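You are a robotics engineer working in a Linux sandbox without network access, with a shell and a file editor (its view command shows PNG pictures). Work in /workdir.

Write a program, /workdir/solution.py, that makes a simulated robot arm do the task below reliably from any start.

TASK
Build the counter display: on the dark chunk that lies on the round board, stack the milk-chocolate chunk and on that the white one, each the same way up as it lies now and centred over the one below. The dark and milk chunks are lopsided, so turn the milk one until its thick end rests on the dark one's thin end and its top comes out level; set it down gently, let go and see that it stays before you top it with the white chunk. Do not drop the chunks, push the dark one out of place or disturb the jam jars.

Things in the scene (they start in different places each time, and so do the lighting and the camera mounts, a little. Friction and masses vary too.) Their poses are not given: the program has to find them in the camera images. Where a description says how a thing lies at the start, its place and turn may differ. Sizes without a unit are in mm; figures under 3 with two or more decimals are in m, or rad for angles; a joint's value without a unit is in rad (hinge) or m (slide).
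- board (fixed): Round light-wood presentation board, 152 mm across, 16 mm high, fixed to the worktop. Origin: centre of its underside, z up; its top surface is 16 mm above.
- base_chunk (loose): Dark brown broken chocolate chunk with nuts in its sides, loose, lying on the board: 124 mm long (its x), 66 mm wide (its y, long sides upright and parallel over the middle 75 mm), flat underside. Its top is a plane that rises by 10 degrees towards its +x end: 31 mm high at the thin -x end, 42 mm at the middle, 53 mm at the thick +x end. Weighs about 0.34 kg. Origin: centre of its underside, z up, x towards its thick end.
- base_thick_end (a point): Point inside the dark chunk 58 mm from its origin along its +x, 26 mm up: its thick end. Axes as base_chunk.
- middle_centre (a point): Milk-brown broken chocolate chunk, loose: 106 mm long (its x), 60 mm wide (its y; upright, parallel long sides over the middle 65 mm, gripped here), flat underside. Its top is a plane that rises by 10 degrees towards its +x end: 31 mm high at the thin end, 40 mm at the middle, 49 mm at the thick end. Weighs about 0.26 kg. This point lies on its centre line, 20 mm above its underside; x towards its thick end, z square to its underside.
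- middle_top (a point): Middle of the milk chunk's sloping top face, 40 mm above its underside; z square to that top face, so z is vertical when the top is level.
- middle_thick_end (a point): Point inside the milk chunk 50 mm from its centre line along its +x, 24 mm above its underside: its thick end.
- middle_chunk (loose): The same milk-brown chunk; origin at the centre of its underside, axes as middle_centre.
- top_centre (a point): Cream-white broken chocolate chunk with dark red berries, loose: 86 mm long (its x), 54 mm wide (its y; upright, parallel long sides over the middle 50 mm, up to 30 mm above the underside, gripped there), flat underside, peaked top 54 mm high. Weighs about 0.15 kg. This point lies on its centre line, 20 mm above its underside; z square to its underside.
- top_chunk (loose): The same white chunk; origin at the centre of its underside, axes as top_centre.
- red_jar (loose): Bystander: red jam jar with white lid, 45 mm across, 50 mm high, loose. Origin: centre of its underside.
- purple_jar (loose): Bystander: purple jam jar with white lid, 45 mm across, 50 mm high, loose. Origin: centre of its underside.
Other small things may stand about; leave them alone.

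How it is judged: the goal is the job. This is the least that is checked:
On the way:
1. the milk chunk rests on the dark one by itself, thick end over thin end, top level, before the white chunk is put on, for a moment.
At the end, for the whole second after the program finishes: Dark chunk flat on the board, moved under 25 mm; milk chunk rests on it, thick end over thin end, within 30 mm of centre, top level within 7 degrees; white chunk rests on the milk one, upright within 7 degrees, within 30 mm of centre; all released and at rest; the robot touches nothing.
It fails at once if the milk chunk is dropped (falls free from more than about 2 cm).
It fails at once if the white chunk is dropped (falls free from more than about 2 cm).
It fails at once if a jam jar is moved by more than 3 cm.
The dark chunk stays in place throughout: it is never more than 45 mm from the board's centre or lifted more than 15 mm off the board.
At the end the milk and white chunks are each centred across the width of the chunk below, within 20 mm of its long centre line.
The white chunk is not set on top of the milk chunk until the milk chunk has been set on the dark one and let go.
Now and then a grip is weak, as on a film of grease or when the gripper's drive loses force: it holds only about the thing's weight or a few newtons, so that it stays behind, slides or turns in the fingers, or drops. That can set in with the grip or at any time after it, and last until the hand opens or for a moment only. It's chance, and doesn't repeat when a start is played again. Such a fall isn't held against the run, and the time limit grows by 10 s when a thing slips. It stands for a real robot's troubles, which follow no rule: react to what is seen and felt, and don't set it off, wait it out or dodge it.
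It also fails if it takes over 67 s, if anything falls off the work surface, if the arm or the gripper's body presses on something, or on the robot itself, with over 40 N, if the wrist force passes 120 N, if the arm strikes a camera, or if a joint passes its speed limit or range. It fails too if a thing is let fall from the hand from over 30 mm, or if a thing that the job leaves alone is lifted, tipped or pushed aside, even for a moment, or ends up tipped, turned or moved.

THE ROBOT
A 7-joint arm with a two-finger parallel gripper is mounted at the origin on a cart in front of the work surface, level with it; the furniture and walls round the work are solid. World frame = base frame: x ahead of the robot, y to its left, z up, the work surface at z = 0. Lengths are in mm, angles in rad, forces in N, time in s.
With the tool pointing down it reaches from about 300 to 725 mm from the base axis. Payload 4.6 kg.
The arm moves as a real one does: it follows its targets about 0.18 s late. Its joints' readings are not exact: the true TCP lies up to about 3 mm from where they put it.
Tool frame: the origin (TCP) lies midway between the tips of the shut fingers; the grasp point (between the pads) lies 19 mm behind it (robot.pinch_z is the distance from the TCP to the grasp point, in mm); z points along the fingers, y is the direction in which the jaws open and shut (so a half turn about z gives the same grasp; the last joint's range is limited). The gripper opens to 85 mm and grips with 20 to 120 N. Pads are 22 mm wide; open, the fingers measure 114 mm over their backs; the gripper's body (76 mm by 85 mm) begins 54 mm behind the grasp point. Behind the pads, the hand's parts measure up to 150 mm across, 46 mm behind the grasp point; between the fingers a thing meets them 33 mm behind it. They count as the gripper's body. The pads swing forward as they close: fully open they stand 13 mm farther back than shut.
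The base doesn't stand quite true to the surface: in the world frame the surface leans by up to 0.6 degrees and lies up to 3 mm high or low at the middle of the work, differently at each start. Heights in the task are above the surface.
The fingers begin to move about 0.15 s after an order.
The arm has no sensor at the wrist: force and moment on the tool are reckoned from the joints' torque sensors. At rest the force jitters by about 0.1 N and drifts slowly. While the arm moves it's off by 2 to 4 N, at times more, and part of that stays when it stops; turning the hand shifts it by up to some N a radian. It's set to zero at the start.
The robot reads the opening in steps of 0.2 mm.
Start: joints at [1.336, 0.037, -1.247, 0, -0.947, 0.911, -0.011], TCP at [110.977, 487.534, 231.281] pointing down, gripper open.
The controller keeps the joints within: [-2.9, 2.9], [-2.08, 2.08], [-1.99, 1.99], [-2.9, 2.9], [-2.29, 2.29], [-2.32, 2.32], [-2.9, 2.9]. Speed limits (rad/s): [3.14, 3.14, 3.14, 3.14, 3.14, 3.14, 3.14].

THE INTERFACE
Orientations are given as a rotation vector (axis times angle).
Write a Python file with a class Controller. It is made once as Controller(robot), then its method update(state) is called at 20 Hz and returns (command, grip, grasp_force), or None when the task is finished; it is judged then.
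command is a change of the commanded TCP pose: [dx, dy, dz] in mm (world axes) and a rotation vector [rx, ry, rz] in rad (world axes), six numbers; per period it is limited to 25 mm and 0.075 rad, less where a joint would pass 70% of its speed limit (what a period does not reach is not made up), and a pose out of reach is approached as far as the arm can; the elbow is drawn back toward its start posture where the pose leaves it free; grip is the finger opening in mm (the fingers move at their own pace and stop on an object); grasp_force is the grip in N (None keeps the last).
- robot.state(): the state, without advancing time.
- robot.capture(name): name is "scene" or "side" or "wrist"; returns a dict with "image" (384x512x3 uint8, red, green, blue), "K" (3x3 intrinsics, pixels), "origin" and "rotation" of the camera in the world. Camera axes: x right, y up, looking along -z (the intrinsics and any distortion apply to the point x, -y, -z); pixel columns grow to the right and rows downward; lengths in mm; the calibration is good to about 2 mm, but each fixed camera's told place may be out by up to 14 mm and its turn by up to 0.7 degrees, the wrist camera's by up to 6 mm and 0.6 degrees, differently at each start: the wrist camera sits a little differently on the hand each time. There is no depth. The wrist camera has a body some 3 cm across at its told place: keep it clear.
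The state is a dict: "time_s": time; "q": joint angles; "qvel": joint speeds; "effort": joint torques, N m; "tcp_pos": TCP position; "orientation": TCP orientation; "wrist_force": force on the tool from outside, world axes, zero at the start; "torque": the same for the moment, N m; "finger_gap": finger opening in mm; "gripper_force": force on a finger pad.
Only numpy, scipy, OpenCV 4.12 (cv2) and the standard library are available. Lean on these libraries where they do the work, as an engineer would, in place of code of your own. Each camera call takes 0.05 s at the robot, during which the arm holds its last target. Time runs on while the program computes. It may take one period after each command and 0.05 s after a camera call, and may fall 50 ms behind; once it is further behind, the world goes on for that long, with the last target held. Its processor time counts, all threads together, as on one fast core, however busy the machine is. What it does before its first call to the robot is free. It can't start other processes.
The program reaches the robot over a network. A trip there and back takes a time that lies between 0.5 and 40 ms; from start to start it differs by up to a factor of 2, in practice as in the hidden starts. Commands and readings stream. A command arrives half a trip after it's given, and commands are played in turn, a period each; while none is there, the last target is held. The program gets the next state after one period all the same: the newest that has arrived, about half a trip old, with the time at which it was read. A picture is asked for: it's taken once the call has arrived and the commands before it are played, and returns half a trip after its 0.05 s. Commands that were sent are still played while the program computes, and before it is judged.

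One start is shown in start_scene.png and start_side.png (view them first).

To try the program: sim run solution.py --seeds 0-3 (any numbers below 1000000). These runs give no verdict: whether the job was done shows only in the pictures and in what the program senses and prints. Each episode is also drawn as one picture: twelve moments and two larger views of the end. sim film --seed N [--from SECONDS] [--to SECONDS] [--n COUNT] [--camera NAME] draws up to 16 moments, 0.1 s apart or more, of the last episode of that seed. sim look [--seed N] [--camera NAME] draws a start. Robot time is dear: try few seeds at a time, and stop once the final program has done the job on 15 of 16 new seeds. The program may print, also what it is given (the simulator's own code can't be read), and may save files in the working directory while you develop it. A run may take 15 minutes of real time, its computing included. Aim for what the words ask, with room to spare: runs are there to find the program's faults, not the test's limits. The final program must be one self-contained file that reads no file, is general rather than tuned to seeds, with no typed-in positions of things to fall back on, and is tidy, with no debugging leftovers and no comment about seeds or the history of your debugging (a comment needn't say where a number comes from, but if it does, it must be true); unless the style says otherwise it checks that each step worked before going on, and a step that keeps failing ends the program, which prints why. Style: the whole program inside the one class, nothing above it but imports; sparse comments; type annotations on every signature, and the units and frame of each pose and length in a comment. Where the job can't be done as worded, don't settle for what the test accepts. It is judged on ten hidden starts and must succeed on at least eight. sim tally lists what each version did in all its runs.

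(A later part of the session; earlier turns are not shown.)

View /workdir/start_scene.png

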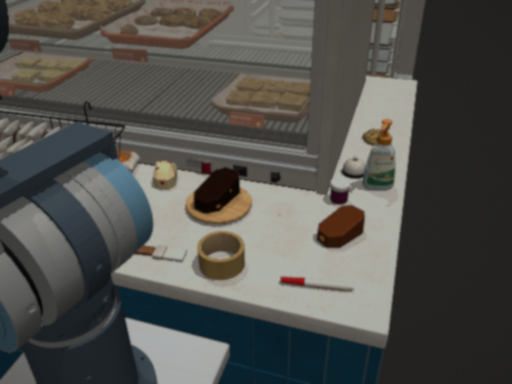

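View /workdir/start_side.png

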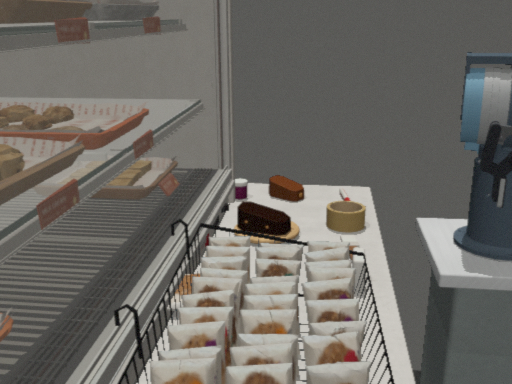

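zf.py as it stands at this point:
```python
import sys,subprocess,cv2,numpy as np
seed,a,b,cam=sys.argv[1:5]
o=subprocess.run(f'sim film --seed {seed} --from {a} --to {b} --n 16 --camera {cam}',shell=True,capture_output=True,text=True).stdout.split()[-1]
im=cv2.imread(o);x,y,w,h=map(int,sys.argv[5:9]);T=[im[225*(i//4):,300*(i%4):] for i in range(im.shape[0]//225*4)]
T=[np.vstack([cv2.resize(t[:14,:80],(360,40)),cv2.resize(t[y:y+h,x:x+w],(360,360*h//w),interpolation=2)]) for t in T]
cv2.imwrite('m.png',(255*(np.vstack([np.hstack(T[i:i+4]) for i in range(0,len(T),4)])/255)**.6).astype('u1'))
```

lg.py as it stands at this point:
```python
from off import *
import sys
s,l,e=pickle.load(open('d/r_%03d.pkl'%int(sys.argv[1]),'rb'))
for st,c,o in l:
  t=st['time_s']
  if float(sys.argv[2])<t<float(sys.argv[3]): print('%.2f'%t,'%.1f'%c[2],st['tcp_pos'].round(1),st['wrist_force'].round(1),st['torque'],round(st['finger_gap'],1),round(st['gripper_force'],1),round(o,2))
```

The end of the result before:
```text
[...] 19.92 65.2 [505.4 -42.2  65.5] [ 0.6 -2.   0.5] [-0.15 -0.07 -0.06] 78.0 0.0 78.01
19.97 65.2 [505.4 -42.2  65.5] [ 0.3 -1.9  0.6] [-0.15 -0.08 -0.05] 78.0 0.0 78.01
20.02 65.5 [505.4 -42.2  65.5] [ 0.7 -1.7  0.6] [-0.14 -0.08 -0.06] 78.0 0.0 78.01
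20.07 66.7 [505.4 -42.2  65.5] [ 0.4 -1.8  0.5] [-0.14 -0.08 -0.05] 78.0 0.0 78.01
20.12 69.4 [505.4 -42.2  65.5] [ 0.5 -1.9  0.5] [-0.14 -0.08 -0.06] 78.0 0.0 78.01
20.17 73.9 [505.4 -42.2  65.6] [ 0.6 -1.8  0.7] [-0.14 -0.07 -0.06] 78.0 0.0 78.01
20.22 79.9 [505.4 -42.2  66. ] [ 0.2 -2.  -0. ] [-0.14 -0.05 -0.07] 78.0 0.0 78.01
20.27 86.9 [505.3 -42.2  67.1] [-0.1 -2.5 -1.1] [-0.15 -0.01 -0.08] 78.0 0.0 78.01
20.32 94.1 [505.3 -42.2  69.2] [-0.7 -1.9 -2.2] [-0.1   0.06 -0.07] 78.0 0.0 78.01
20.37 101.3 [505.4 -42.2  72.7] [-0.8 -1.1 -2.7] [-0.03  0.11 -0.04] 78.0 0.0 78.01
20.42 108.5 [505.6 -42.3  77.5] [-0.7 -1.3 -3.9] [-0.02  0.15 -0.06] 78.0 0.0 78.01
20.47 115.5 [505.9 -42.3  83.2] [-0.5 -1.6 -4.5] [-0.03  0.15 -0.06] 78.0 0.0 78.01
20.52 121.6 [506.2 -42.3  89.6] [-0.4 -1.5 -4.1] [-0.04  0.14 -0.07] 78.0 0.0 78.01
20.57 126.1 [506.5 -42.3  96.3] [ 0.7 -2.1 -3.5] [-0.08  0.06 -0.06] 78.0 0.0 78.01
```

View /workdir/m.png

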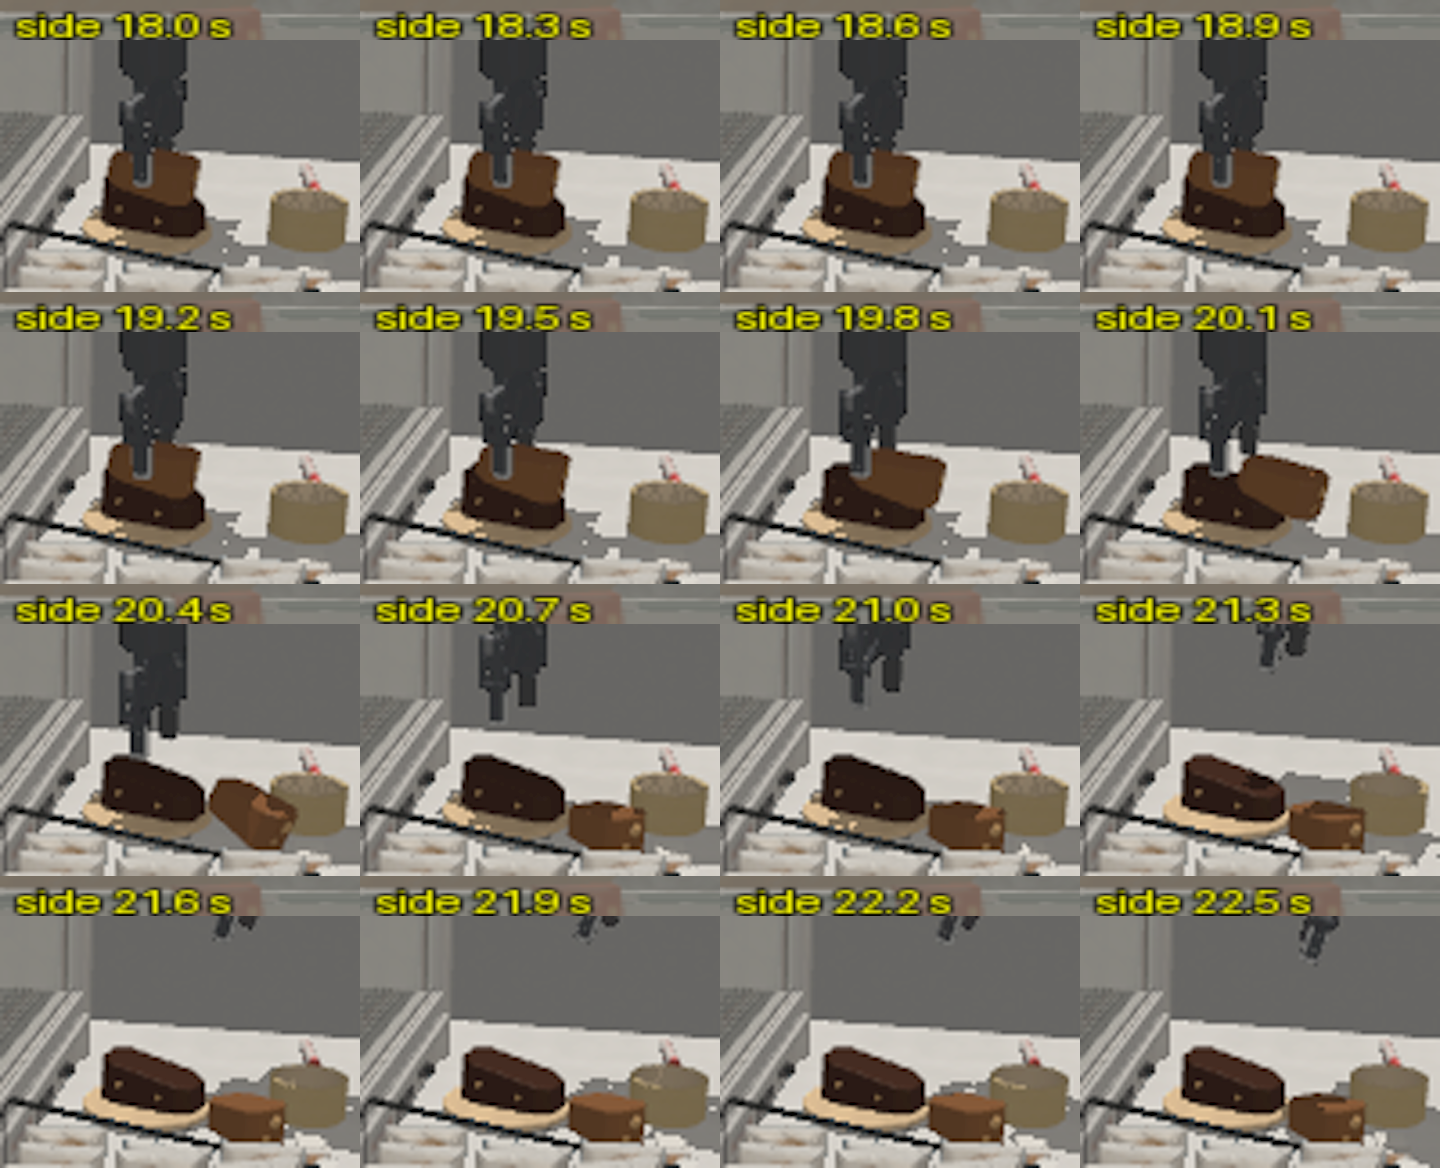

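```bash
cd /workdir; python3 zf.py 3 18.9 20.4 wrist 50 30 170 195; cp m.png m2.png; python3 zf.py 3 32.1 33.6 side 115 70 100 70
```

View /workdir/m2.png

View /workdir/m.png

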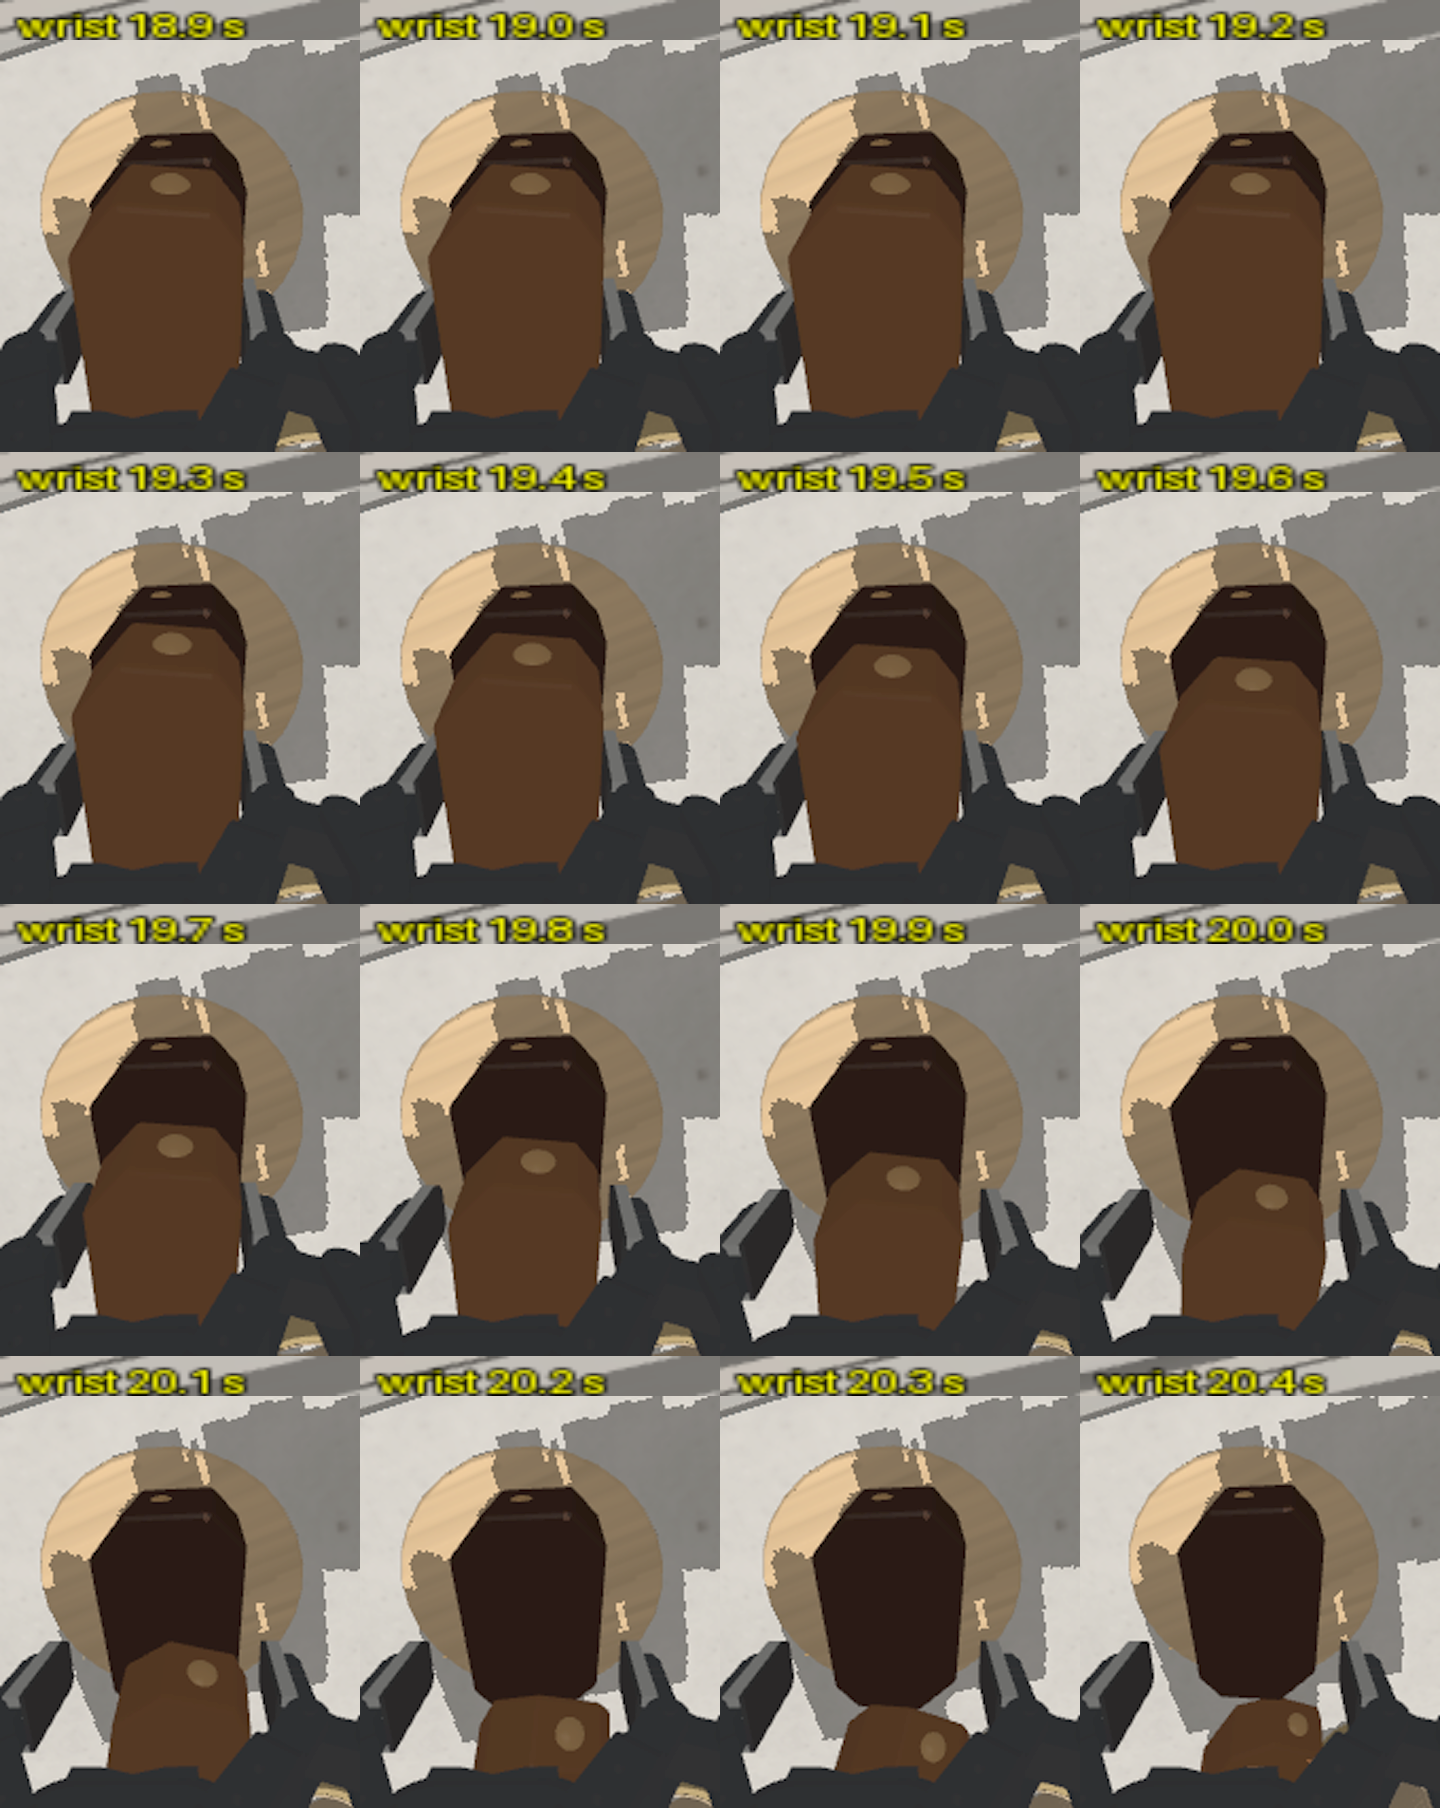

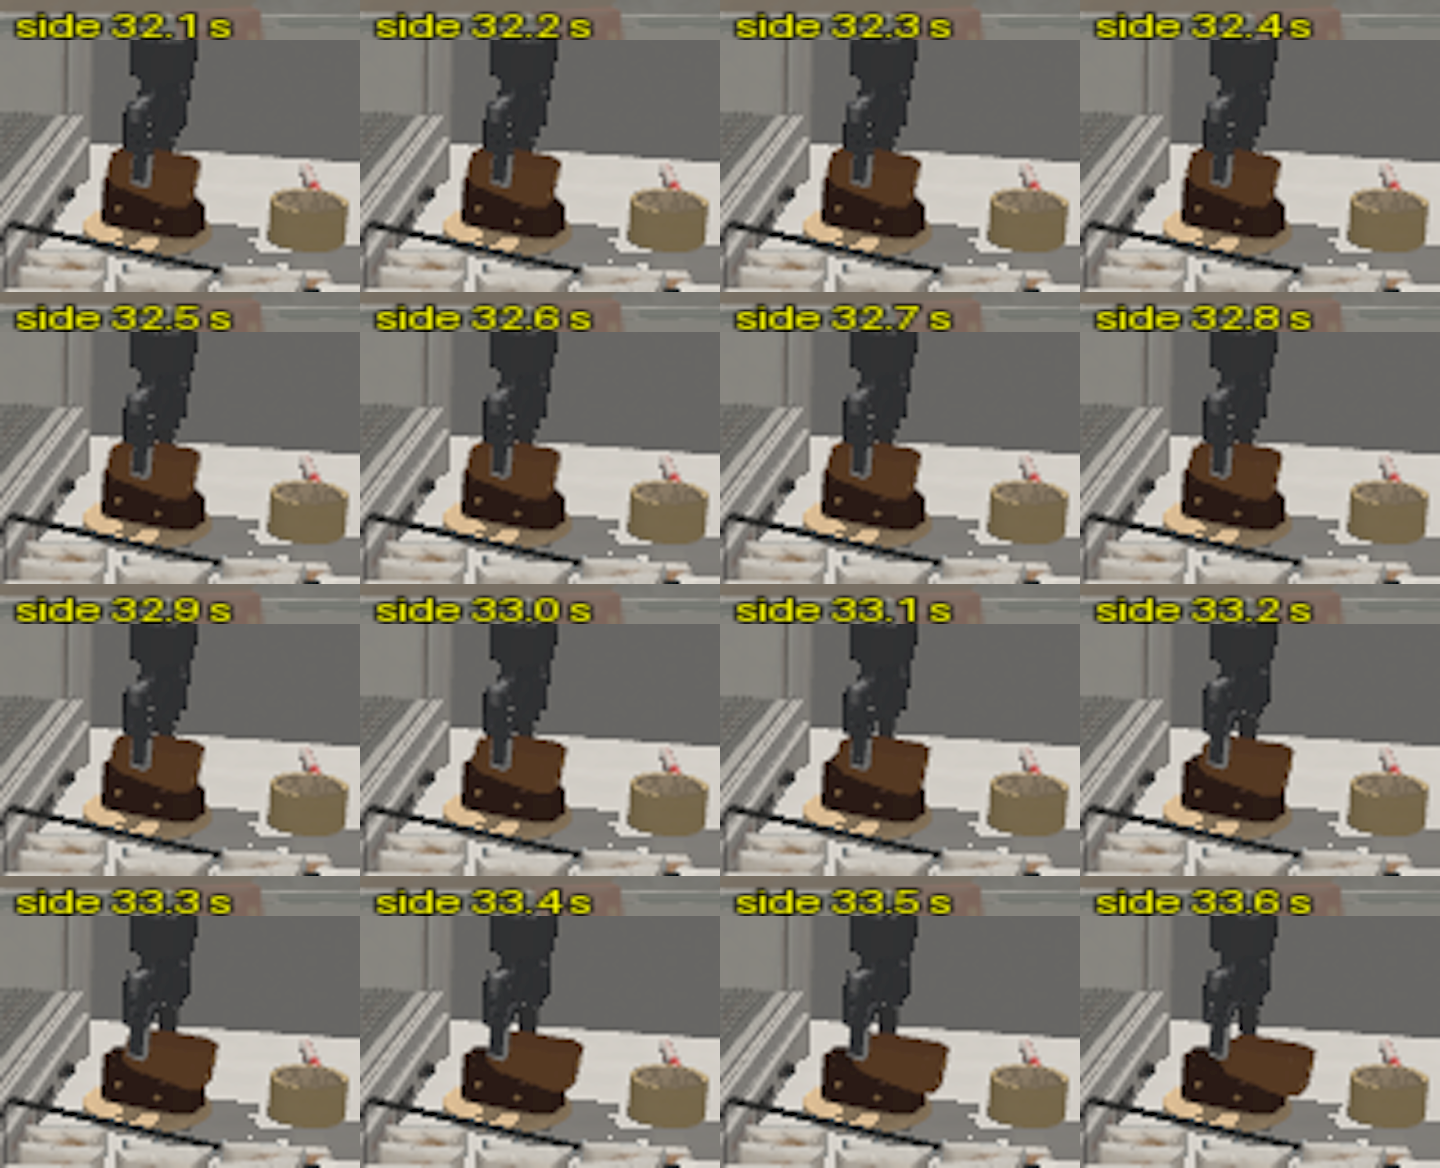

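```bash
cd /workdir; python3 mk.py; cp dbg.py ex2.py; cat >> ex2.py <<'E'
Dbg=Controller
class Controller(Dbg):
    TR=[(.06,0,0,0),(.06,15,0,0),(.06,-30,0,0),(.06,0,14,0),(.06,0,0,8)]
    def meas(s,v,guess):
        v['free'][:]=True;v['free'][-62:]=False
        return s._fit([v],{'milk':guess},np.array([30,3,.05,.001,.001,.03]),(25,12,5))['milk']
    def drag(s,d):
        out=[]
        for sg,n in ((1,14),(-1,28),(1,14)):
            F=[]
            for i in range(n):
                yield s._step(s.stance+np.r_[sg*.5*d,0,0,0]);F.append(s.state['wrist_force'])
            out.append(np.mean(F[-4:],0))
        return np.array(out)
    def _job(s):
        yield from s._survey()
        pick,goal,held=s._plan('milk')
        s.opening=78;yield from s._travel(s._backed_off(pick),95);yield from s._settle()
        yield from s._move(pick,130);yield from s._settle();yield from s._grip('milk')
        seat=s._seat('milk')
        yield from s._travel(s._raised(s._stance_of(seat@np.linalg.inv(held)),6),110);yield from s._settle()
        a=yield from s.drag(seat[:3,0])
        yield from s._set_down(15)
        b=yield from s.drag(seat[:3,0]);print('drag (along downhill, across, normal)',((b-a)@seat[:3,:3]).round(2).tolist())
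        yield from s._move(s._raised(s.stance,8),100)
        for press,yaw,up,side in s.TR:
            held=s._in_hand('milk',held)
            g=seat@s._pose((-up,side,0),np.radians([0,0,yaw]))
            yield from s._move(s._raised(s._stance_of(g@np.linalg.inv(held)),5),100);yield from s._settle()
            f0=s.state['wrist_force'][2]
            yield from s._set_down(15)
            p0=s._tcp()@held;p0=s.meas(s._look(),p0);G=[];s.opening=s.state['finger_gap']+.2
            for i in range(45):
                s.opening+=.06;yield s._step(s._raised(s.stance,-press));G.append((round(s.state['wrist_force'][2]-f0),round(s.state['gripper_force'])))
                if s.state['gripper_force']<.5: break
            S=[]
            for i in range(5):
                s.opening+=.1 if i<4 else -60;S.append((s.state['time_s'],s.robot.capture('wrist')));yield from s._hold(1)
            yield from s._hold(3);S.append((s.state['time_s'],s.robot.capture('wrist')));yield from s._hold(3)
            real=s.robot;p=p0;D=[]
            for t,c in S:
                s.robot=type('R',(),{'capture':lambda _,n:c})();p=s.meas(s._look(),p);D.append((round(t-S[0][0],2),desc(np.linalg.inv(p0)@p)[0]))
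            s.robot=real
            s.say('trial',(press,yaw,up,side),D,np.array(G).T[:,6:].tolist())
            held=np.linalg.inv(s._tcp())@p
            if abs(D[-1][1])>4 or True:
                # shift the hand back to the chunk's middle is not possible while it slides; keep the grip
                pass
            yield from s._move(s._raised(s.stance,8),100);yield from s._settle()
            if s.state['time_s']>58 or s.state['finger_gap']<50: return
E
sim run ex2.py --seeds 3 | grep -v located
```

```text
seed 3: ran (46.22 s, 0.93 s of it while the program computed)
  peaks (forces smoothed over 0.04 s; joint_speed as a share of its limit): {'wrist_N': 29.25, 'joint_speed': 0.64}
  printed:
    Traceback (most recent call last):
    ValueError: not enough values to unpack (expected 2, got 0)
    
    During handling of the above exception, another exception occurred:
    
    Traceback (most recent call last):
      File "/workdir/ex2.py", line 744, in update
        try: o=super().update(st)
               ~~~~~~~~~~~~~~^^^^
      File "/workdir/ex2.py", line 85, in update
        return next(self.job), self.opening, self.GRIP_FORCE
               ~~~~^^^^^^^^^^
      File "/workdir/ex2.py", line 796, in _job
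        yield from s._move(s._raised(s._stance_of(g@np.linalg.inv(held)),5),100);yield from s._settle()
                                                    ~~~~~~~~~~~~~^^^^^^
    numpy.linalg.LinAlgError: 0-dimensional array given. Array must be at least two-dimensional
    6.5 plan milk [[477, -277, 5, 109, -12, 0], [507, -42, 64, -16, -2, 0]] [[39.5, 200.5], [69.8, 5.6], [0.3, 0.5]] [66.]
    19.6 down 4.6
    drag (along downhill, across, normal) [[0.31, -0.77, 1.05], [0.02, 0.96, 0.11], [1.13, 0.13, 0.41]]
    22.8 inhand [-2.0, -0.7, 0.1, -0.3, 0.0, 0.3] gap 59.0 f 65
    24.4 down 3.7
    26.4 trial (0.06, 0, 0, 0) [(0.0, 0.7), (0.12, 4.0), (0.25, 8.5), (0.38, 14.2), (0.51, 21.9), (0.79, 39.2)] [[12, 5, 4, 3, 3, 2, 2, 2, 2, 2, 2, 1, 3], [66, 33, 25, 22, 19, 17, 15, 12, 10, 8, 6, 4, 0]]
    27.0 inhand [1.0, -0.3, -3.0, -0.3, 0.0, 0.3] gap 58.0 f 64
    29.2 down 4.5
    32.5 trial (0.06, 15, 0, 0) [(0.0, 0.2), (0.12, 0.4), (0.26, 0.9), (0.39, 0.9), (0.52, 1.0), (0.79, 1.5)] [[15, 15, 15, 4, 3, 4, 4, 4, 5, 5, 6, 4, 6, 6, 7, 7, 8, 8, 7, 8, 9, 9, 10, 10, 11, 10, 12, 12, 12, 12, 13, 11, 13, 12, 13, 11, 11, 10, 8], [65, 65, 65, 45, 43, 42, 40, 39, 38, 36, 35, 34, 32, 31, 30, 28, 27, 26, 24, 23, 22, 20, 19, 18, 17, 16, 14, 13, 12, 11, 10, 9, 8, 7, 6, 6, 5, 4, 3]]
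    33.1 inhand [-4.9, 1.5, 1.3, -0.2, 5.2, -1.2] gap 56.6 f 64
    35.0 down -0.3
    38.3 trial (0.06, -30, 0, 0) [(0.0, -0.7), (0.12, -0.7), (0.25, -0.6), (0.38, -0.6), (0.51, -0.7), (0.79, -0.6)] [[5, 5, 0, 0, 0, 0, 0, 0, 1, 2, 3, 4, 4, 5, 5, 5, 5, 5, 5, 5, 5, 5, 5, 6, 7, 7, 7, 7, 8, 8, 6, 7, 6, 6, 5, 5, 4, 4, 4], [64, 64, 45, 45, 43, 42, 41, 40, 38, 37, 36, 35, 33, 32, 31, 30, 28, 27, 26, 25, 24, 22, 21, 20, 19, 18, 17, 16, 15, 14, 13, 12, 11, 10, 9, 8, 7, 6, 6]]
    38.9 inhand [1.7, -0.1, -8.1, -0.0, 5.6, 2.0] gap 56.2 f 64
    40.9 down 3.6
    44.3 trial (0.06, 0, 14, 0) [(0.0, 0.0), (0.13, 0.0), (0.27, 0.0), (0.39, 0.0), (0.52, 0.0), (0.79, 0.0)] [[13, 13, 7, 6, 6, 6, 6, 6, 6, 7, 8, 8, 9, 9, 9, 9, 9, 9, 10, 10, 8, 7, 8, 7, 8, 8, 8, 7, 7, 7, 7, 7, 7, 6, 7, 7, 7, 7, 7], [64, 64, 47, 47, 46, 45, 43, 42, 41, 40, 39, 38, 36, 35, 34, 33, 32, 31, 30, 29, 28, 26, 25, 24, 23, 22, 21, 19, 18, 17, 16, 15, 14, 13, 12, 11, 11, 10, 9]]
    44.8 inhand None gap 56.0 f 64
    saved 17
seed 3 drawn, picture: /workdir/pics/film_21_3.png
1 run
```

```bash
cd /workdir; cp dbg.py ex3.py; cat >> ex3.py <<'E'
Dbg=Controller
class Controller(Dbg):
    def drag(s,d,n,N,f0):
        out=[]
        for sg,k in ((1,16),(-1,30),(1,30),(-1,16)):
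            F=[]
            for i in range(k):
                dz=0 if N is None else np.clip(((s.state['wrist_force']-f0)@n-N)*.008,-.25,.25)
                yield s._step(s.stance+np.r_[sg*.4*d+dz*n,0,0,0]);F.append(s.state['wrist_force'])
            out.append(np.mean(F[-8:],0))
        return np.array(out)
    def _job(s):
        v=yield from s._tour(s.SURVEY);s._locate_all(v)
        pick,goal,held=s._plan('milk')
        s.opening=78;yield from s._travel(s._backed_off(pick),95);yield from s._settle()
        yield from s._move(pick,130);yield from s._settle();yield from s._grip('milk')
        seat=s._seat('milk');R=seat[:3,:3]
        yield from s._travel(s._raised(s._stance_of(seat@np.linalg.inv(held)),6),110);yield from s._settle()
        a=yield from s.drag(R[:,0],R[:,2],None,0);f0=a.mean(0)
        yield from s._set_down(15)
        for N in (12,24):
            b=yield from s.drag(R[:,0],R[:,2],N,f0);x=(b-a)@R;print(x.round(2).tolist(),(x[:,0]/x[:,2]).round(3))
E
sim run ex3.py --seeds 3 | grep -v located;sim run ex3.py --seeds 0 | grep -v located
```

```text
seed 3: ran (31.81 s, 0.81 s of it while the program computed)
  peaks (forces smoothed over 0.04 s; joint_speed as a share of its limit): {'wrist_N': 29.41, 'joint_speed': 0.64}
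  printed:
    6.5 plan milk [[477, -277, 5, 109, -12, 0], [507, -42, 64, -16, -2, 0]] [[39.5, 200.5], [69.8, 5.6], [0.3, 0.5]] [80.]
    21.3 down 4.7
    [[0.5, -1.02, 5.34], [-0.08, -0.41, 3.42], [-0.35, -1.07, 10.7], [1.54, -0.07, 12.44]] [ 0.094 -0.024 -0.032  0.124]
    [[0.47, -2.54, 14.68], [1.45, 1.47, 16.42], [-2.67, -0.15, 23.78], [0.49, 1.23, 25.3]] [ 0.032  0.088 -0.112  0.019]
    Done: the stack stands.
    saved 18
seed 3 drawn, picture: /workdir/pics/film_22_3.png
1 run
seed 0: ran (30.06 s, 0.47 s of it while the program computed)
  peaks (forces smoothed over 0.04 s; joint_speed as a share of its limit): {'wrist_N': 25.13, 'joint_speed': 0.64}
  printed:
    6.6 plan milk [[518, -293, 7, 39, -12, -6], [481, -107, 68, -6, -2, -6]] [[29.8, 174.8], [-9.9, 23.3], [0.7, 0.5]] [35.]
    19.5 down 8.4
    [[-1.38, -0.39, 1.27], [0.02, -1.72, 4.3], [-3.02, -0.68, 12.08], [-0.31, -0.84, 11.47]] [-1.084  0.005 -0.25  -0.027]
    [[-2.46, -0.7, 12.58], [0.16, -0.62, 8.28], [-0.78, 1.46, 22.76], [-1.66, 0.88, 26.59]] [-0.196  0.019 -0.034 -0.062]
    Done: the stack stands.
    saved 19
seed 0 drawn, picture: /workdir/pics/film_23_0.png
1 run
```

```bash
cd /workdir; cp dbg.py ex4.py; cat >> ex4.py <<'E'
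Dbg=Controller
class Controller(Dbg):
    TR=[(8,0,0,0,0),(8,12,0,0,0),(8,0,20,0,0),(4,0,0,0,-2)]
    def meas(s,guess):
        v=s._look();v['free'][:]=True;v['free'][-62:]=False
        return s._fit([v],{'milk':guess},np.array([30,3,.05,.001,.001,.03]),(16,6))['milk']
    def _job(s):
        v=yield from s._tour(s.SURVEY);s._locate_all(v)
        pick,goal,held=s._plan('milk')
        held=s._pose((0,0,0))@held@s._pose((-14,0,0));pick=s._stance_of(s.chunks['milk']@np.linalg.inv(held))
        s.opening=78;yield from s._travel(s._backed_off(pick),95);yield from s._settle()
        yield from s._move(pick,130);yield from s._settle();yield from s._grip('milk')
        seat=s._seat('milk')
        yield from s._travel(s._raised(s._stance_of(seat@np.linalg.inv(held)),8),110);yield from s._settle()
        for N,yaw,up,side,pitch in s.TR:
            held=s._in_hand('milk',held)
            g=seat@s._pose((-up,side,0),np.radians([0,pitch,yaw]))
            yield from s._move(s._raised(s._stance_of(g@np.linalg.inv(held)),5),100);yield from s._settle()
            f0=s.state['wrist_force'][2]
            yield from s._set_down(15)
            p0=s.meas(s._tcp()@held);G=[];s.opening=s.state['finger_gap']+.2;p=p0;D=[];q=0
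            for i in range(90):
                gf=s.state['gripper_force'];f=s.state['wrist_force'][2]-f0
                s.opening+=.06 if gf>15 or q>3 else .012
                yield s._step(s._raised(s.stance,-.12 if f<2.6+min(N,gf*.6) and gf>2 else 0));G.append((round(f,1),round(gf,1)))
                if gf<.3:
                    q+=1;p=s.meas(p);D.append((round(s.state['time_s'],2),desc(np.linalg.inv(p0)@p)[0]))
                    if abs(D[-1][1])>2.5 or q>10: break
            yield from s._grip('milk');p=s.meas(p)
            s.say('trial',(N,yaw,up,side,pitch),D,desc(np.linalg.inv(p0)@p),np.array(G).T[:,6::2].tolist())
            held=np.linalg.inv(s._tcp())@p
            yield from s._move(s._raised(s.stance,8),100);yield from s._settle()
            if s.state['time_s']>56 or s.state['finger_gap']<58: return
E
sim run ex4.py --seeds 3 | grep -v located
```

```text
seed 3: ran (37.78 s, 0.68 s of it while the program computed)
  peaks (forces smoothed over 0.04 s; joint_speed as a share of its limit): {'wrist_N': 17.04, 'joint_speed': 0.64}
  printed:
    6.5 plan milk [[477, -277, 5, 109, -12, 0], [507, -42, 64, -16, -2, 0]] [[39.5, 200.5], [69.8, 5.6], [0.3, 0.5]] [80.]
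    15.4 inhand [-2.4, -0.8, 0.4, 0.3, -0.0, 0.3] gap 59.0 f 65
    17.0 down 3.3
    18.7 trial (8, 0, 0, 0, 0) [(18.07, 1.2), (18.19, 2.4), (18.32, 2.9)] [2.6, 0.1, -0.0, 0.2, 0.0, -0.0] [[9.4, 9.5, 3.6, 3.7, 4.0, 3.2, 2.5, 2.4], [65.9, 65.9, 30.0, 19.5, 14.1, 7.8, 2.1, 0.0]]
    19.4 inhand [0.2, -0.1, -0.1, -0.3, 0.0, 0.0] gap 59.0 f 65
    21.3 down 3.7
    24.5 trial (8, 12, 0, 0, 0) [(22.79, 0.5), (22.92, 0.5), (23.04, 0.5), (23.17, 0.5), (23.3, 0.5), (23.43, 0.5), (23.56, 0.5), (23.68, 0.5), (23.81, 0.5), (23.94, 0.5), (24.07, 0.5)] [0.4, 0.0, 0.0, -0.1, 0.0, -0.0] [[15.2, 15.3, -0.0, -0.0, 0.0, 0.1, 0.4, 2.4, 3.1, 4.5, 3.5, 3.0, 2.7, 2.7, 3.0, 2.9], [66.7, 66.7, 28.1, 15.2, 8.8, 3.3, 1.9, 0.8, 1.0, 0.9, 0.3, 0.0, 0.0, 0.0, 0.0, 0.0]]
    25.1 inhand [0.1, -0.2, -0.4, -0.4, -0.0, -0.4] gap 59.0 f 65
    27.1 down 3.6
    30.5 trial (8, 0, 20, 0, 0) [(28.78, 0.1), (28.92, 0.2), (29.04, 0.6), (29.17, 0.7), (29.29, 0.7), (29.43, 0.7), (29.56, 0.7), (29.68, 0.7), (29.81, 0.7), (29.93, 0.7), (30.07, 0.7)] [0.5, -0.0, 0.0, 0.3, 0.0, -0.0] [[17.4, 17.7, 0.6, 1.1, 0.8, 0.8, 2.4, 3.3, 3.4, 3.4, 3.4, 3.6, 3.7, 3.8, 3.2, 3.3, 3.3, 3.5, 3.4], [66.8, 66.8, 28.2, 15.3, 8.8, 3.5, 1.3, 1.0, 1.0, 0.9, 0.8, 0.8, 0.5, 0.2, 0.0, 0.0, 0.0, 0.0, 0.0]]
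    31.1 inhand [0.1, -0.1, -0.3, -0.3, -0.0, -0.2] gap 59.0 f 65
    32.8 down 2.9
    35.8 trial (4, 0, 0, 0, -2) [(34.88, 0.3), (35.01, 0.4), (35.14, 0.6), (35.27, 1.8), (35.4, 3.1)] [6.1, 0.2, -0.0, 0.5, 0.0, -0.0] [[9.6, 9.8, 5.5, 3.5, 2.2, 1.2, 1.1, 0.9, 1.0, 0.7, 5.0, 8.0, 6.7, 5.8, 4.7, 4.0, 3.6, 2.9, 2.4, 2.6], [65.6, 65.6, 28.9, 16.5, 10.5, 5.4, 4.3, 3.5, 2.7, 1.7, 2.5, 3.1, 2.4, 1.8, 1.2, 0.9, 0.5, 0.2, 0.0, 0.0]]
    Done: the stack stands.
    saved 20
seed 3 drawn, picture: /workdir/pics/film_24_3.png
1 run
```

```bash
cd /workdir; python3 lg.py 15 14.5 15.8; echo; python3 lg.py 16 39.8 41.6; python3 lg.py 20 21.2 23.2
```

```text
14.52 5.2 [486.  108.8   4.8] [-6.1  5.1  1.1] [ 0.03  0.16 -0.47] 78.0 0.0 0.0
14.57 5.2 [486.1 108.8   4.6] [-6.2  5.   1.1] [ 0.04  0.14 -0.46] 78.0 0.0 0.0
14.62 5.2 [486.1 108.8   4.5] [-6.   5.2  0.8] [ 0.03  0.13 -0.45] 74.6 0.0 0.0
14.67 5.2 [486.1 108.8   4.4] [-5.9  5.2  1.1] [ 0.03  0.14 -0.46] 67.6 0.0 0.0
14.72 5.2 [486.1 108.8   4.3] [-6.5  5.   0.9] [ 0.02  0.18 -0.43] 60.6 0.0 0.0
14.77 5.2 [486.4 108.8   4.6] [-8.   5.6 12.1] [ 0.04  0.77 -0.46] 59.2 62.8 0.0
14.82 5.2 [486.4 108.8   4.6] [-8.8  5.2 12.4] [ 0.    0.92 -0.45] 59.2 62.8 0.0
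14.87 5.3 [486.4 108.8   4.6] [-8.9  5.4 12.4] [ 0.01  0.93 -0.46] 59.2 62.8 0.0
14.92 5.9 [486.4 108.8   4.6] [-6.1  5.3  6.5] [-0.01  0.32 -0.48] 59.2 64.9 0.0
14.97 7.2 [486.5 108.8   4.5] [-7.6  5.3  7.9] [-0.01  0.68 -0.49] 59.2 65.2 0.0
15.02 9.4 [486.4 108.8   4.4] [-5.5  5.   0.9] [ 0.1   0.13 -0.47] 59.8 11.9 0.0
15.07 12.2 [486.4 108.8   4.4] [-5.8  5.5  0.8] [ 0.12  0.18 -0.46] 60.0 6.4 0.0
15.12 15.0 [486.3 108.7   4.5] [-5.7  5.   0.1] [ 0.06  0.1  -0.46] 60.0 5.9 0.0
15.17 17.2 [486.  108.6   5.2] [-5.5  4.9 -0.7] [ 0.11  0.13 -0.45] 60.0 5.7 0.0
15.22 18.5 [485.8 108.6   6.9] [-5.1  5.1 -1.9] [ 0.22  0.11 -0.4 ] 60.0 5.4 0.0
15.27 19.0 [485.7 108.5   9.1] [-5.3  5.6 -2.7] [ 0.34  0.13 -0.42] 60.0 5.0 0.0
15.32 19.2 [485.8 108.6  11.5] [-5.1  5.3 -3.2] [ 0.33  0.2  -0.39] 60.0 4.8 0.0
15.37 19.2 [485.9 108.6  13.7] [-5.4  4.5 -2. ] [ 0.24  0.25 -0.38] 60.0 4.9 0.0
15.42 19.2 [485.9 108.6  15.3] [-5.5  4.5 -2.3] [ 0.26  0.27 -0.38] 60.0 4.5 0.0
15.47 19.2 [486.  108.6  16.4] [-5.4  4.2 -2.4] [ 0.26  0.26 -0.39] 60.0 4.3 0.0
15.52 19.2 [486.  108.6  17.1] [-5.4  4.3 -2.7] [ 0.26  0.26 -0.39] 59.8 5.4 0.0
15.63 19.2 [486.  108.6  17.7] [-5.4  4.2 -3.2] [ 0.3   0.23 -0.4 ] 59.8 5.7 0.0
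15.68 19.2 [486.  108.6  17.8] [-5.5  4.4 -3. ] [ 0.3   0.22 -0.4 ] 59.8 5.7 0.0
15.73 18.8 [486.  108.6  17.9] [-5.4  4.5 -3.1] [ 0.31  0.21 -0.41] 59.8 5.8 0.0
15.78 18.4 [486.  108.6  18. ] [-5.7  4.4 -3.2] [ 0.31  0.21 -0.42] 59.8 5.8 0.0

39.84 5.8 [395.8   1.7   6.3] [-1.  -2.5  1.8] [-0.31 -0.01 -0.06] 78.2 0.0 0.0
39.89 5.8 [395.8   1.7   6.2] [-1.2 -2.6  1.7] [-0.3  -0.01 -0.06] 75.8 0.0 0.0
39.94 5.8 [395.8   1.8   6.2] [-1.3 -2.6  1.8] [-0.31 -0.01 -0.07] 69.0 0.0 0.0
39.99 5.8 [395.7   1.8   6.1] [-1.7 -4.   4.6] [-0.68  0.4  -0.03] 62.0 1.8 0.0
40.04 5.8 [395.6   1.8   6.4] [-8.  -6.  28.7] [-0.26  1.38 -0.21] 59.2 59.3 0.0
40.09 5.8 [395.6   1.8   6.4] [-7.8 -5.9 29.2] [-0.23  1.36 -0.21] 59.2 59.4 0.0
40.14 5.9 [395.6   1.8   6.4] [-7.7 -5.7 29.1] [-0.22  1.37 -0.21] 59.2 59.4 0.0
40.19 6.4 [395.6   1.8   6.3] [-4.8 -1.7  5.9] [-0.06  0.44 -0.09] 59.0 66.7 0.0
40.24 7.8 [395.6   1.8   6.3] [-4.5 -3.6  8.2] [-0.28  0.59 -0.09] 59.0 66.8 0.0
40.29 9.9 [395.5   1.8   6.2] [-2.8 -2.5  2.2] [-0.24  0.26 -0.09] 59.6 23.9 0.0
40.34 12.8 [395.5   1.8   6.1] [-2.6 -2.5  1. ] [-0.28  0.22 -0.09] 59.6 20.2 0.0
40.39 15.6 [395.6   1.8   6.2] [-3.  -2.5  0.1] [-0.31  0.33 -0.1 ] 59.6 19.7 0.0
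40.44 17.7 [395.6   1.8   6.8] [-1.3 -2.7 -1.6] [-0.31  0.04 -0.08] 59.6 19.2 0.0
40.49 19.1 [395.6   1.8   8.5] [-0.8 -2.9 -2.1] [-0.28 -0.04 -0.07] 59.6 18.2 0.0
40.54 19.6 [395.5   1.9  10.7] [-1.3 -2.9 -2.5] [-0.24  0.   -0.08] 59.6 16.8 0.0
40.59 19.8 [395.6   1.9  13.1] [-1.3 -2.8 -2.8] [-0.23  0.05 -0.06] 59.6 15.4 0.0
40.64 19.8 [395.6   1.9  15.3] [-1.7 -2.8 -2.8] [-0.24  0.1  -0.07] 59.6 14.3 0.0
40.69 19.8 [395.7   1.9  17. ] [-2.7 -2.7 -3.1] [-0.23  0.18 -0.1 ] 59.6 13.3 0.0
40.74 19.8 [395.8   1.9  18.2] [-2.8 -2.4 -3.4] [-0.22  0.17 -0.09] 59.6 18.3 0.0
40.79 19.8 [395.8   1.9  18.9] [-2.6 -2.4 -3.5] [-0.22  0.17 -0.1 ] 59.4 19.4 0.0
40.92 19.8 [395.7   2.   19.6] [-2.5 -2.1 -3.5] [-0.2   0.14 -0.1 ] 59.4 19.5 0.0
40.97 19.8 [395.7   2.   19.7] [-2.4 -2.3 -3.7] [-0.2   0.12 -0.09] 59.4 19.6 0.0
41.02 19.4 [395.7   2.   19.8] [-2.2 -2.3 -3.6] [-0.21  0.12 -0.1 ] 59.4 19.6 0.0
41.07 19.0 [395.7   2.   19.9] [-2.3 -2.3 -3.6] [-0.21  0.12 -0.1 ] 59.4 19.6 0.0
41.12 18.6 [395.7   2.   19.9] [-2.6 -2.3 -3.4] [-0.2   0.11 -0.09] 59.4 19.6 0.0
41.17 18.2 [395.7   2.   19.9] [-2.1 -2.1 -3.6] [-0.2   0.11 -0.1 ] 59.4 19.6 0.0
41.22 17.8 [395.7   2.   19.9] [-2.4 -2.1 -3.7] [-0.21  0.1  -0.09] 59.4 19.6 0.0
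41.27 17.4 [395.7   2.   19.9] [-2.4 -2.4 -3.6] [-0.2  0.1 -0.1] 59.4 19.6 0.0
41.32 17.0 [395.7   2.   19.8] [-1.9 -2.3 -1.7] [-0.19  0.04 -0.09] 59.4 19.8 0.0
41.37 16.6 [395.6   2.   19.6] [-2.7 -2.4 -0.8] [-0.19  0.26 -0.07] 59.4 20.0 0.0
41.42 19.2 [395.6   2.   19.2] [-3.6 -3.   0.4] [-0.22  0.36 -0.06] 59.4 20.3 0.0
41.47 19.2 [395.7   2.   18.7] [-3.  -3.1  1.4] [-0.28  0.31 -0.07] 59.4 20.8 0.0
41.52 19.2 [395.8   1.9  18.2] [-3.2 -3.2  1.3] [-0.31  0.31 -0.09] 59.4 21.3 0.0
41.57 19.2 [395.8   1.9  18.2] [-3.6 -2.8  0.6] [-0.26  0.35 -0.08] 59.4 21.2 78.21
21.21 61.5 [493.9 -42.7  61.5] [-3.8 -0.5 11.9] [-0.29  0.54 -0.12] 59.0 66.3 0.0
21.26 61.5 [494.  -42.8  61.5] [-4.4 -0.5 13.3] [-0.3   0.63 -0.12] 59.0 66.7 0.0
21.31 61.5 [494.  -42.8  61.5] [-4.2 -0.6 12.9] [-0.29  0.6  -0.11] 59.0 66.6 59.26
21.44 61.5 [494.  -42.8  61.5] [-4.3 -0.8 12.9] [-0.31  0.6  -0.12] 59.0 66.7 59.32
21.49 61.5 [494.  -42.8  61.5] [-4.2 -0.7 12.9] [-0.3   0.6  -0.11] 59.0 66.6 59.38
21.54 61.5 [494.  -42.8  61.5] [-4.4 -0.7 12.6] [-0.3   0.6  -0.12] 59.0 66.7 59.44
21.59 61.5 [494.  -42.8  61.5] [-4.4 -0.6 12.7] [-0.3   0.62 -0.11] 59.0 66.7 59.5
21.64 61.5 [494.  -42.8  61.5] [-4.3 -0.7 12.8] [-0.3   0.61 -0.12] 59.0 66.7 59.56
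21.69 61.5 [494.  -42.8  61.5] [-4.2 -0.6 12.8] [-0.3   0.59 -0.12] 59.0 66.7 59.62
21.74 61.5 [494.  -42.8  61.5] [-4.2 -0.7 12.8] [-0.3   0.61 -0.12] 59.0 66.7 59.68
21.79 61.5 [494.  -42.8  61.5] [-4.2 -0.6 12.8] [-0.31  0.6  -0.11] 59.0 66.7 59.74
21.84 61.5 [494.  -42.8  61.5] [-4.3 -0.6 12.7] [-0.3   0.61 -0.13] 59.0 66.6 59.8
21.89 61.4 [494.  -42.8  61.5] [-2.3 -1.5 -2.4] [-0.06  0.19 -0.07] 59.6 28.1 59.86
21.94 61.3 [494.  -42.8  61.5] [-0.9 -1.4 -1.8] [-0.08  0.01 -0.07] 59.8 18.7 59.92
21.99 61.2 [494.  -42.8  61.5] [-1.  -1.5 -2.4] [-0.07  0.02 -0.07] 59.8 15.2 59.98
22.04 61.1 [494.  -42.8  61.5] [-0.8 -1.5 -2.4] [-0.07  0.03 -0.07] 59.8 11.9 59.99
22.09 60.9 [494.  -42.8  61.5] [-1.  -1.6 -2.4] [-0.07  0.03 -0.07] 59.8 8.8 60.0
22.14 60.8 [494.  -42.8  61.5] [-1.  -1.6 -2.5] [-0.08  0.03 -0.06] 60.0 5.9 60.02
22.19 60.7 [494.  -42.8  61.5] [-1.1 -1.5 -2.3] [-0.07  0.04 -0.07] 60.0 3.3 60.03
22.24 60.6 [494.  -42.8  61.5] [-0.9 -1.5 -2.4] [-0.06  0.05 -0.08] 60.0 2.3 60.04
22.29 60.6 [494.  -42.8  61.5] [-1.1 -1.6 -2. ] [-0.08  0.02 -0.08] 60.0 1.9 60.05
22.34 60.6 [493.9 -42.8  61.4] [-0.9 -1.3 -1.6] [-0.07  0.   -0.07] 60.0 1.5 60.06
22.39 60.6 [493.8 -42.8  61.3] [-1.3 -1.5 -0. ] [-0.13  0.08 -0.09] 60.0 0.8 60.08
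22.44 60.6 [493.8 -42.8  61.3] [-1.  -1.2  0.3] [-0.09  0.03 -0.07] 60.0 0.8 60.09
22.49 60.6 [493.8 -42.8  61.2] [-1.3 -1.   0.6] [-0.03  0.06 -0.08] 60.0 1.0 60.1
22.54 60.6 [493.8 -42.8  61.2] [-1.4 -0.7  2.1] [ 0.01  0.1  -0.07] 60.0 1.2 60.11
22.59 60.6 [493.8 -42.8  61.1] [-1.2 -0.9  2.1] [ 0.02  0.08 -0.08] 60.0 0.9 60.12
22.64 60.6 [493.8 -42.8  61.1] [-0.8 -1.2  1.3] [-0.01  0.03 -0.07] 60.0 0.6 60.14
22.69 60.6 [493.8 -42.8  61. ] [-1.  -1.5  1.1] [-0.09  0.02 -0.07] 60.0 0.3 60.15
22.74 60.6 [493.8 -42.8  60.9] [-0.6 -1.5  0.8] [-0.08  0.   -0.07] 60.2 0.1 60.16
22.79 60.6 [493.7 -42.8  60.9] [-0.8 -1.4  0.6] [-0.08  0.02 -0.07] 60.2 0.0 60.17
22.92 60.6 [493.7 -42.8  60.8] [-0.8 -1.4  0.5] [-0.08  0.01 -0.06] 60.2 0.0 60.18
23.04 60.6 [493.7 -42.8  60.8] [-0.8 -1.3  0.3] [-0.08 -0.01 -0.07] 60.2 0.0 60.2
23.17 60.6 [493.7 -42.8  60.8] [-0.7 -1.2  0.3] [-0.09  0.01 -0.06] 60.2 0.0 60.26
```

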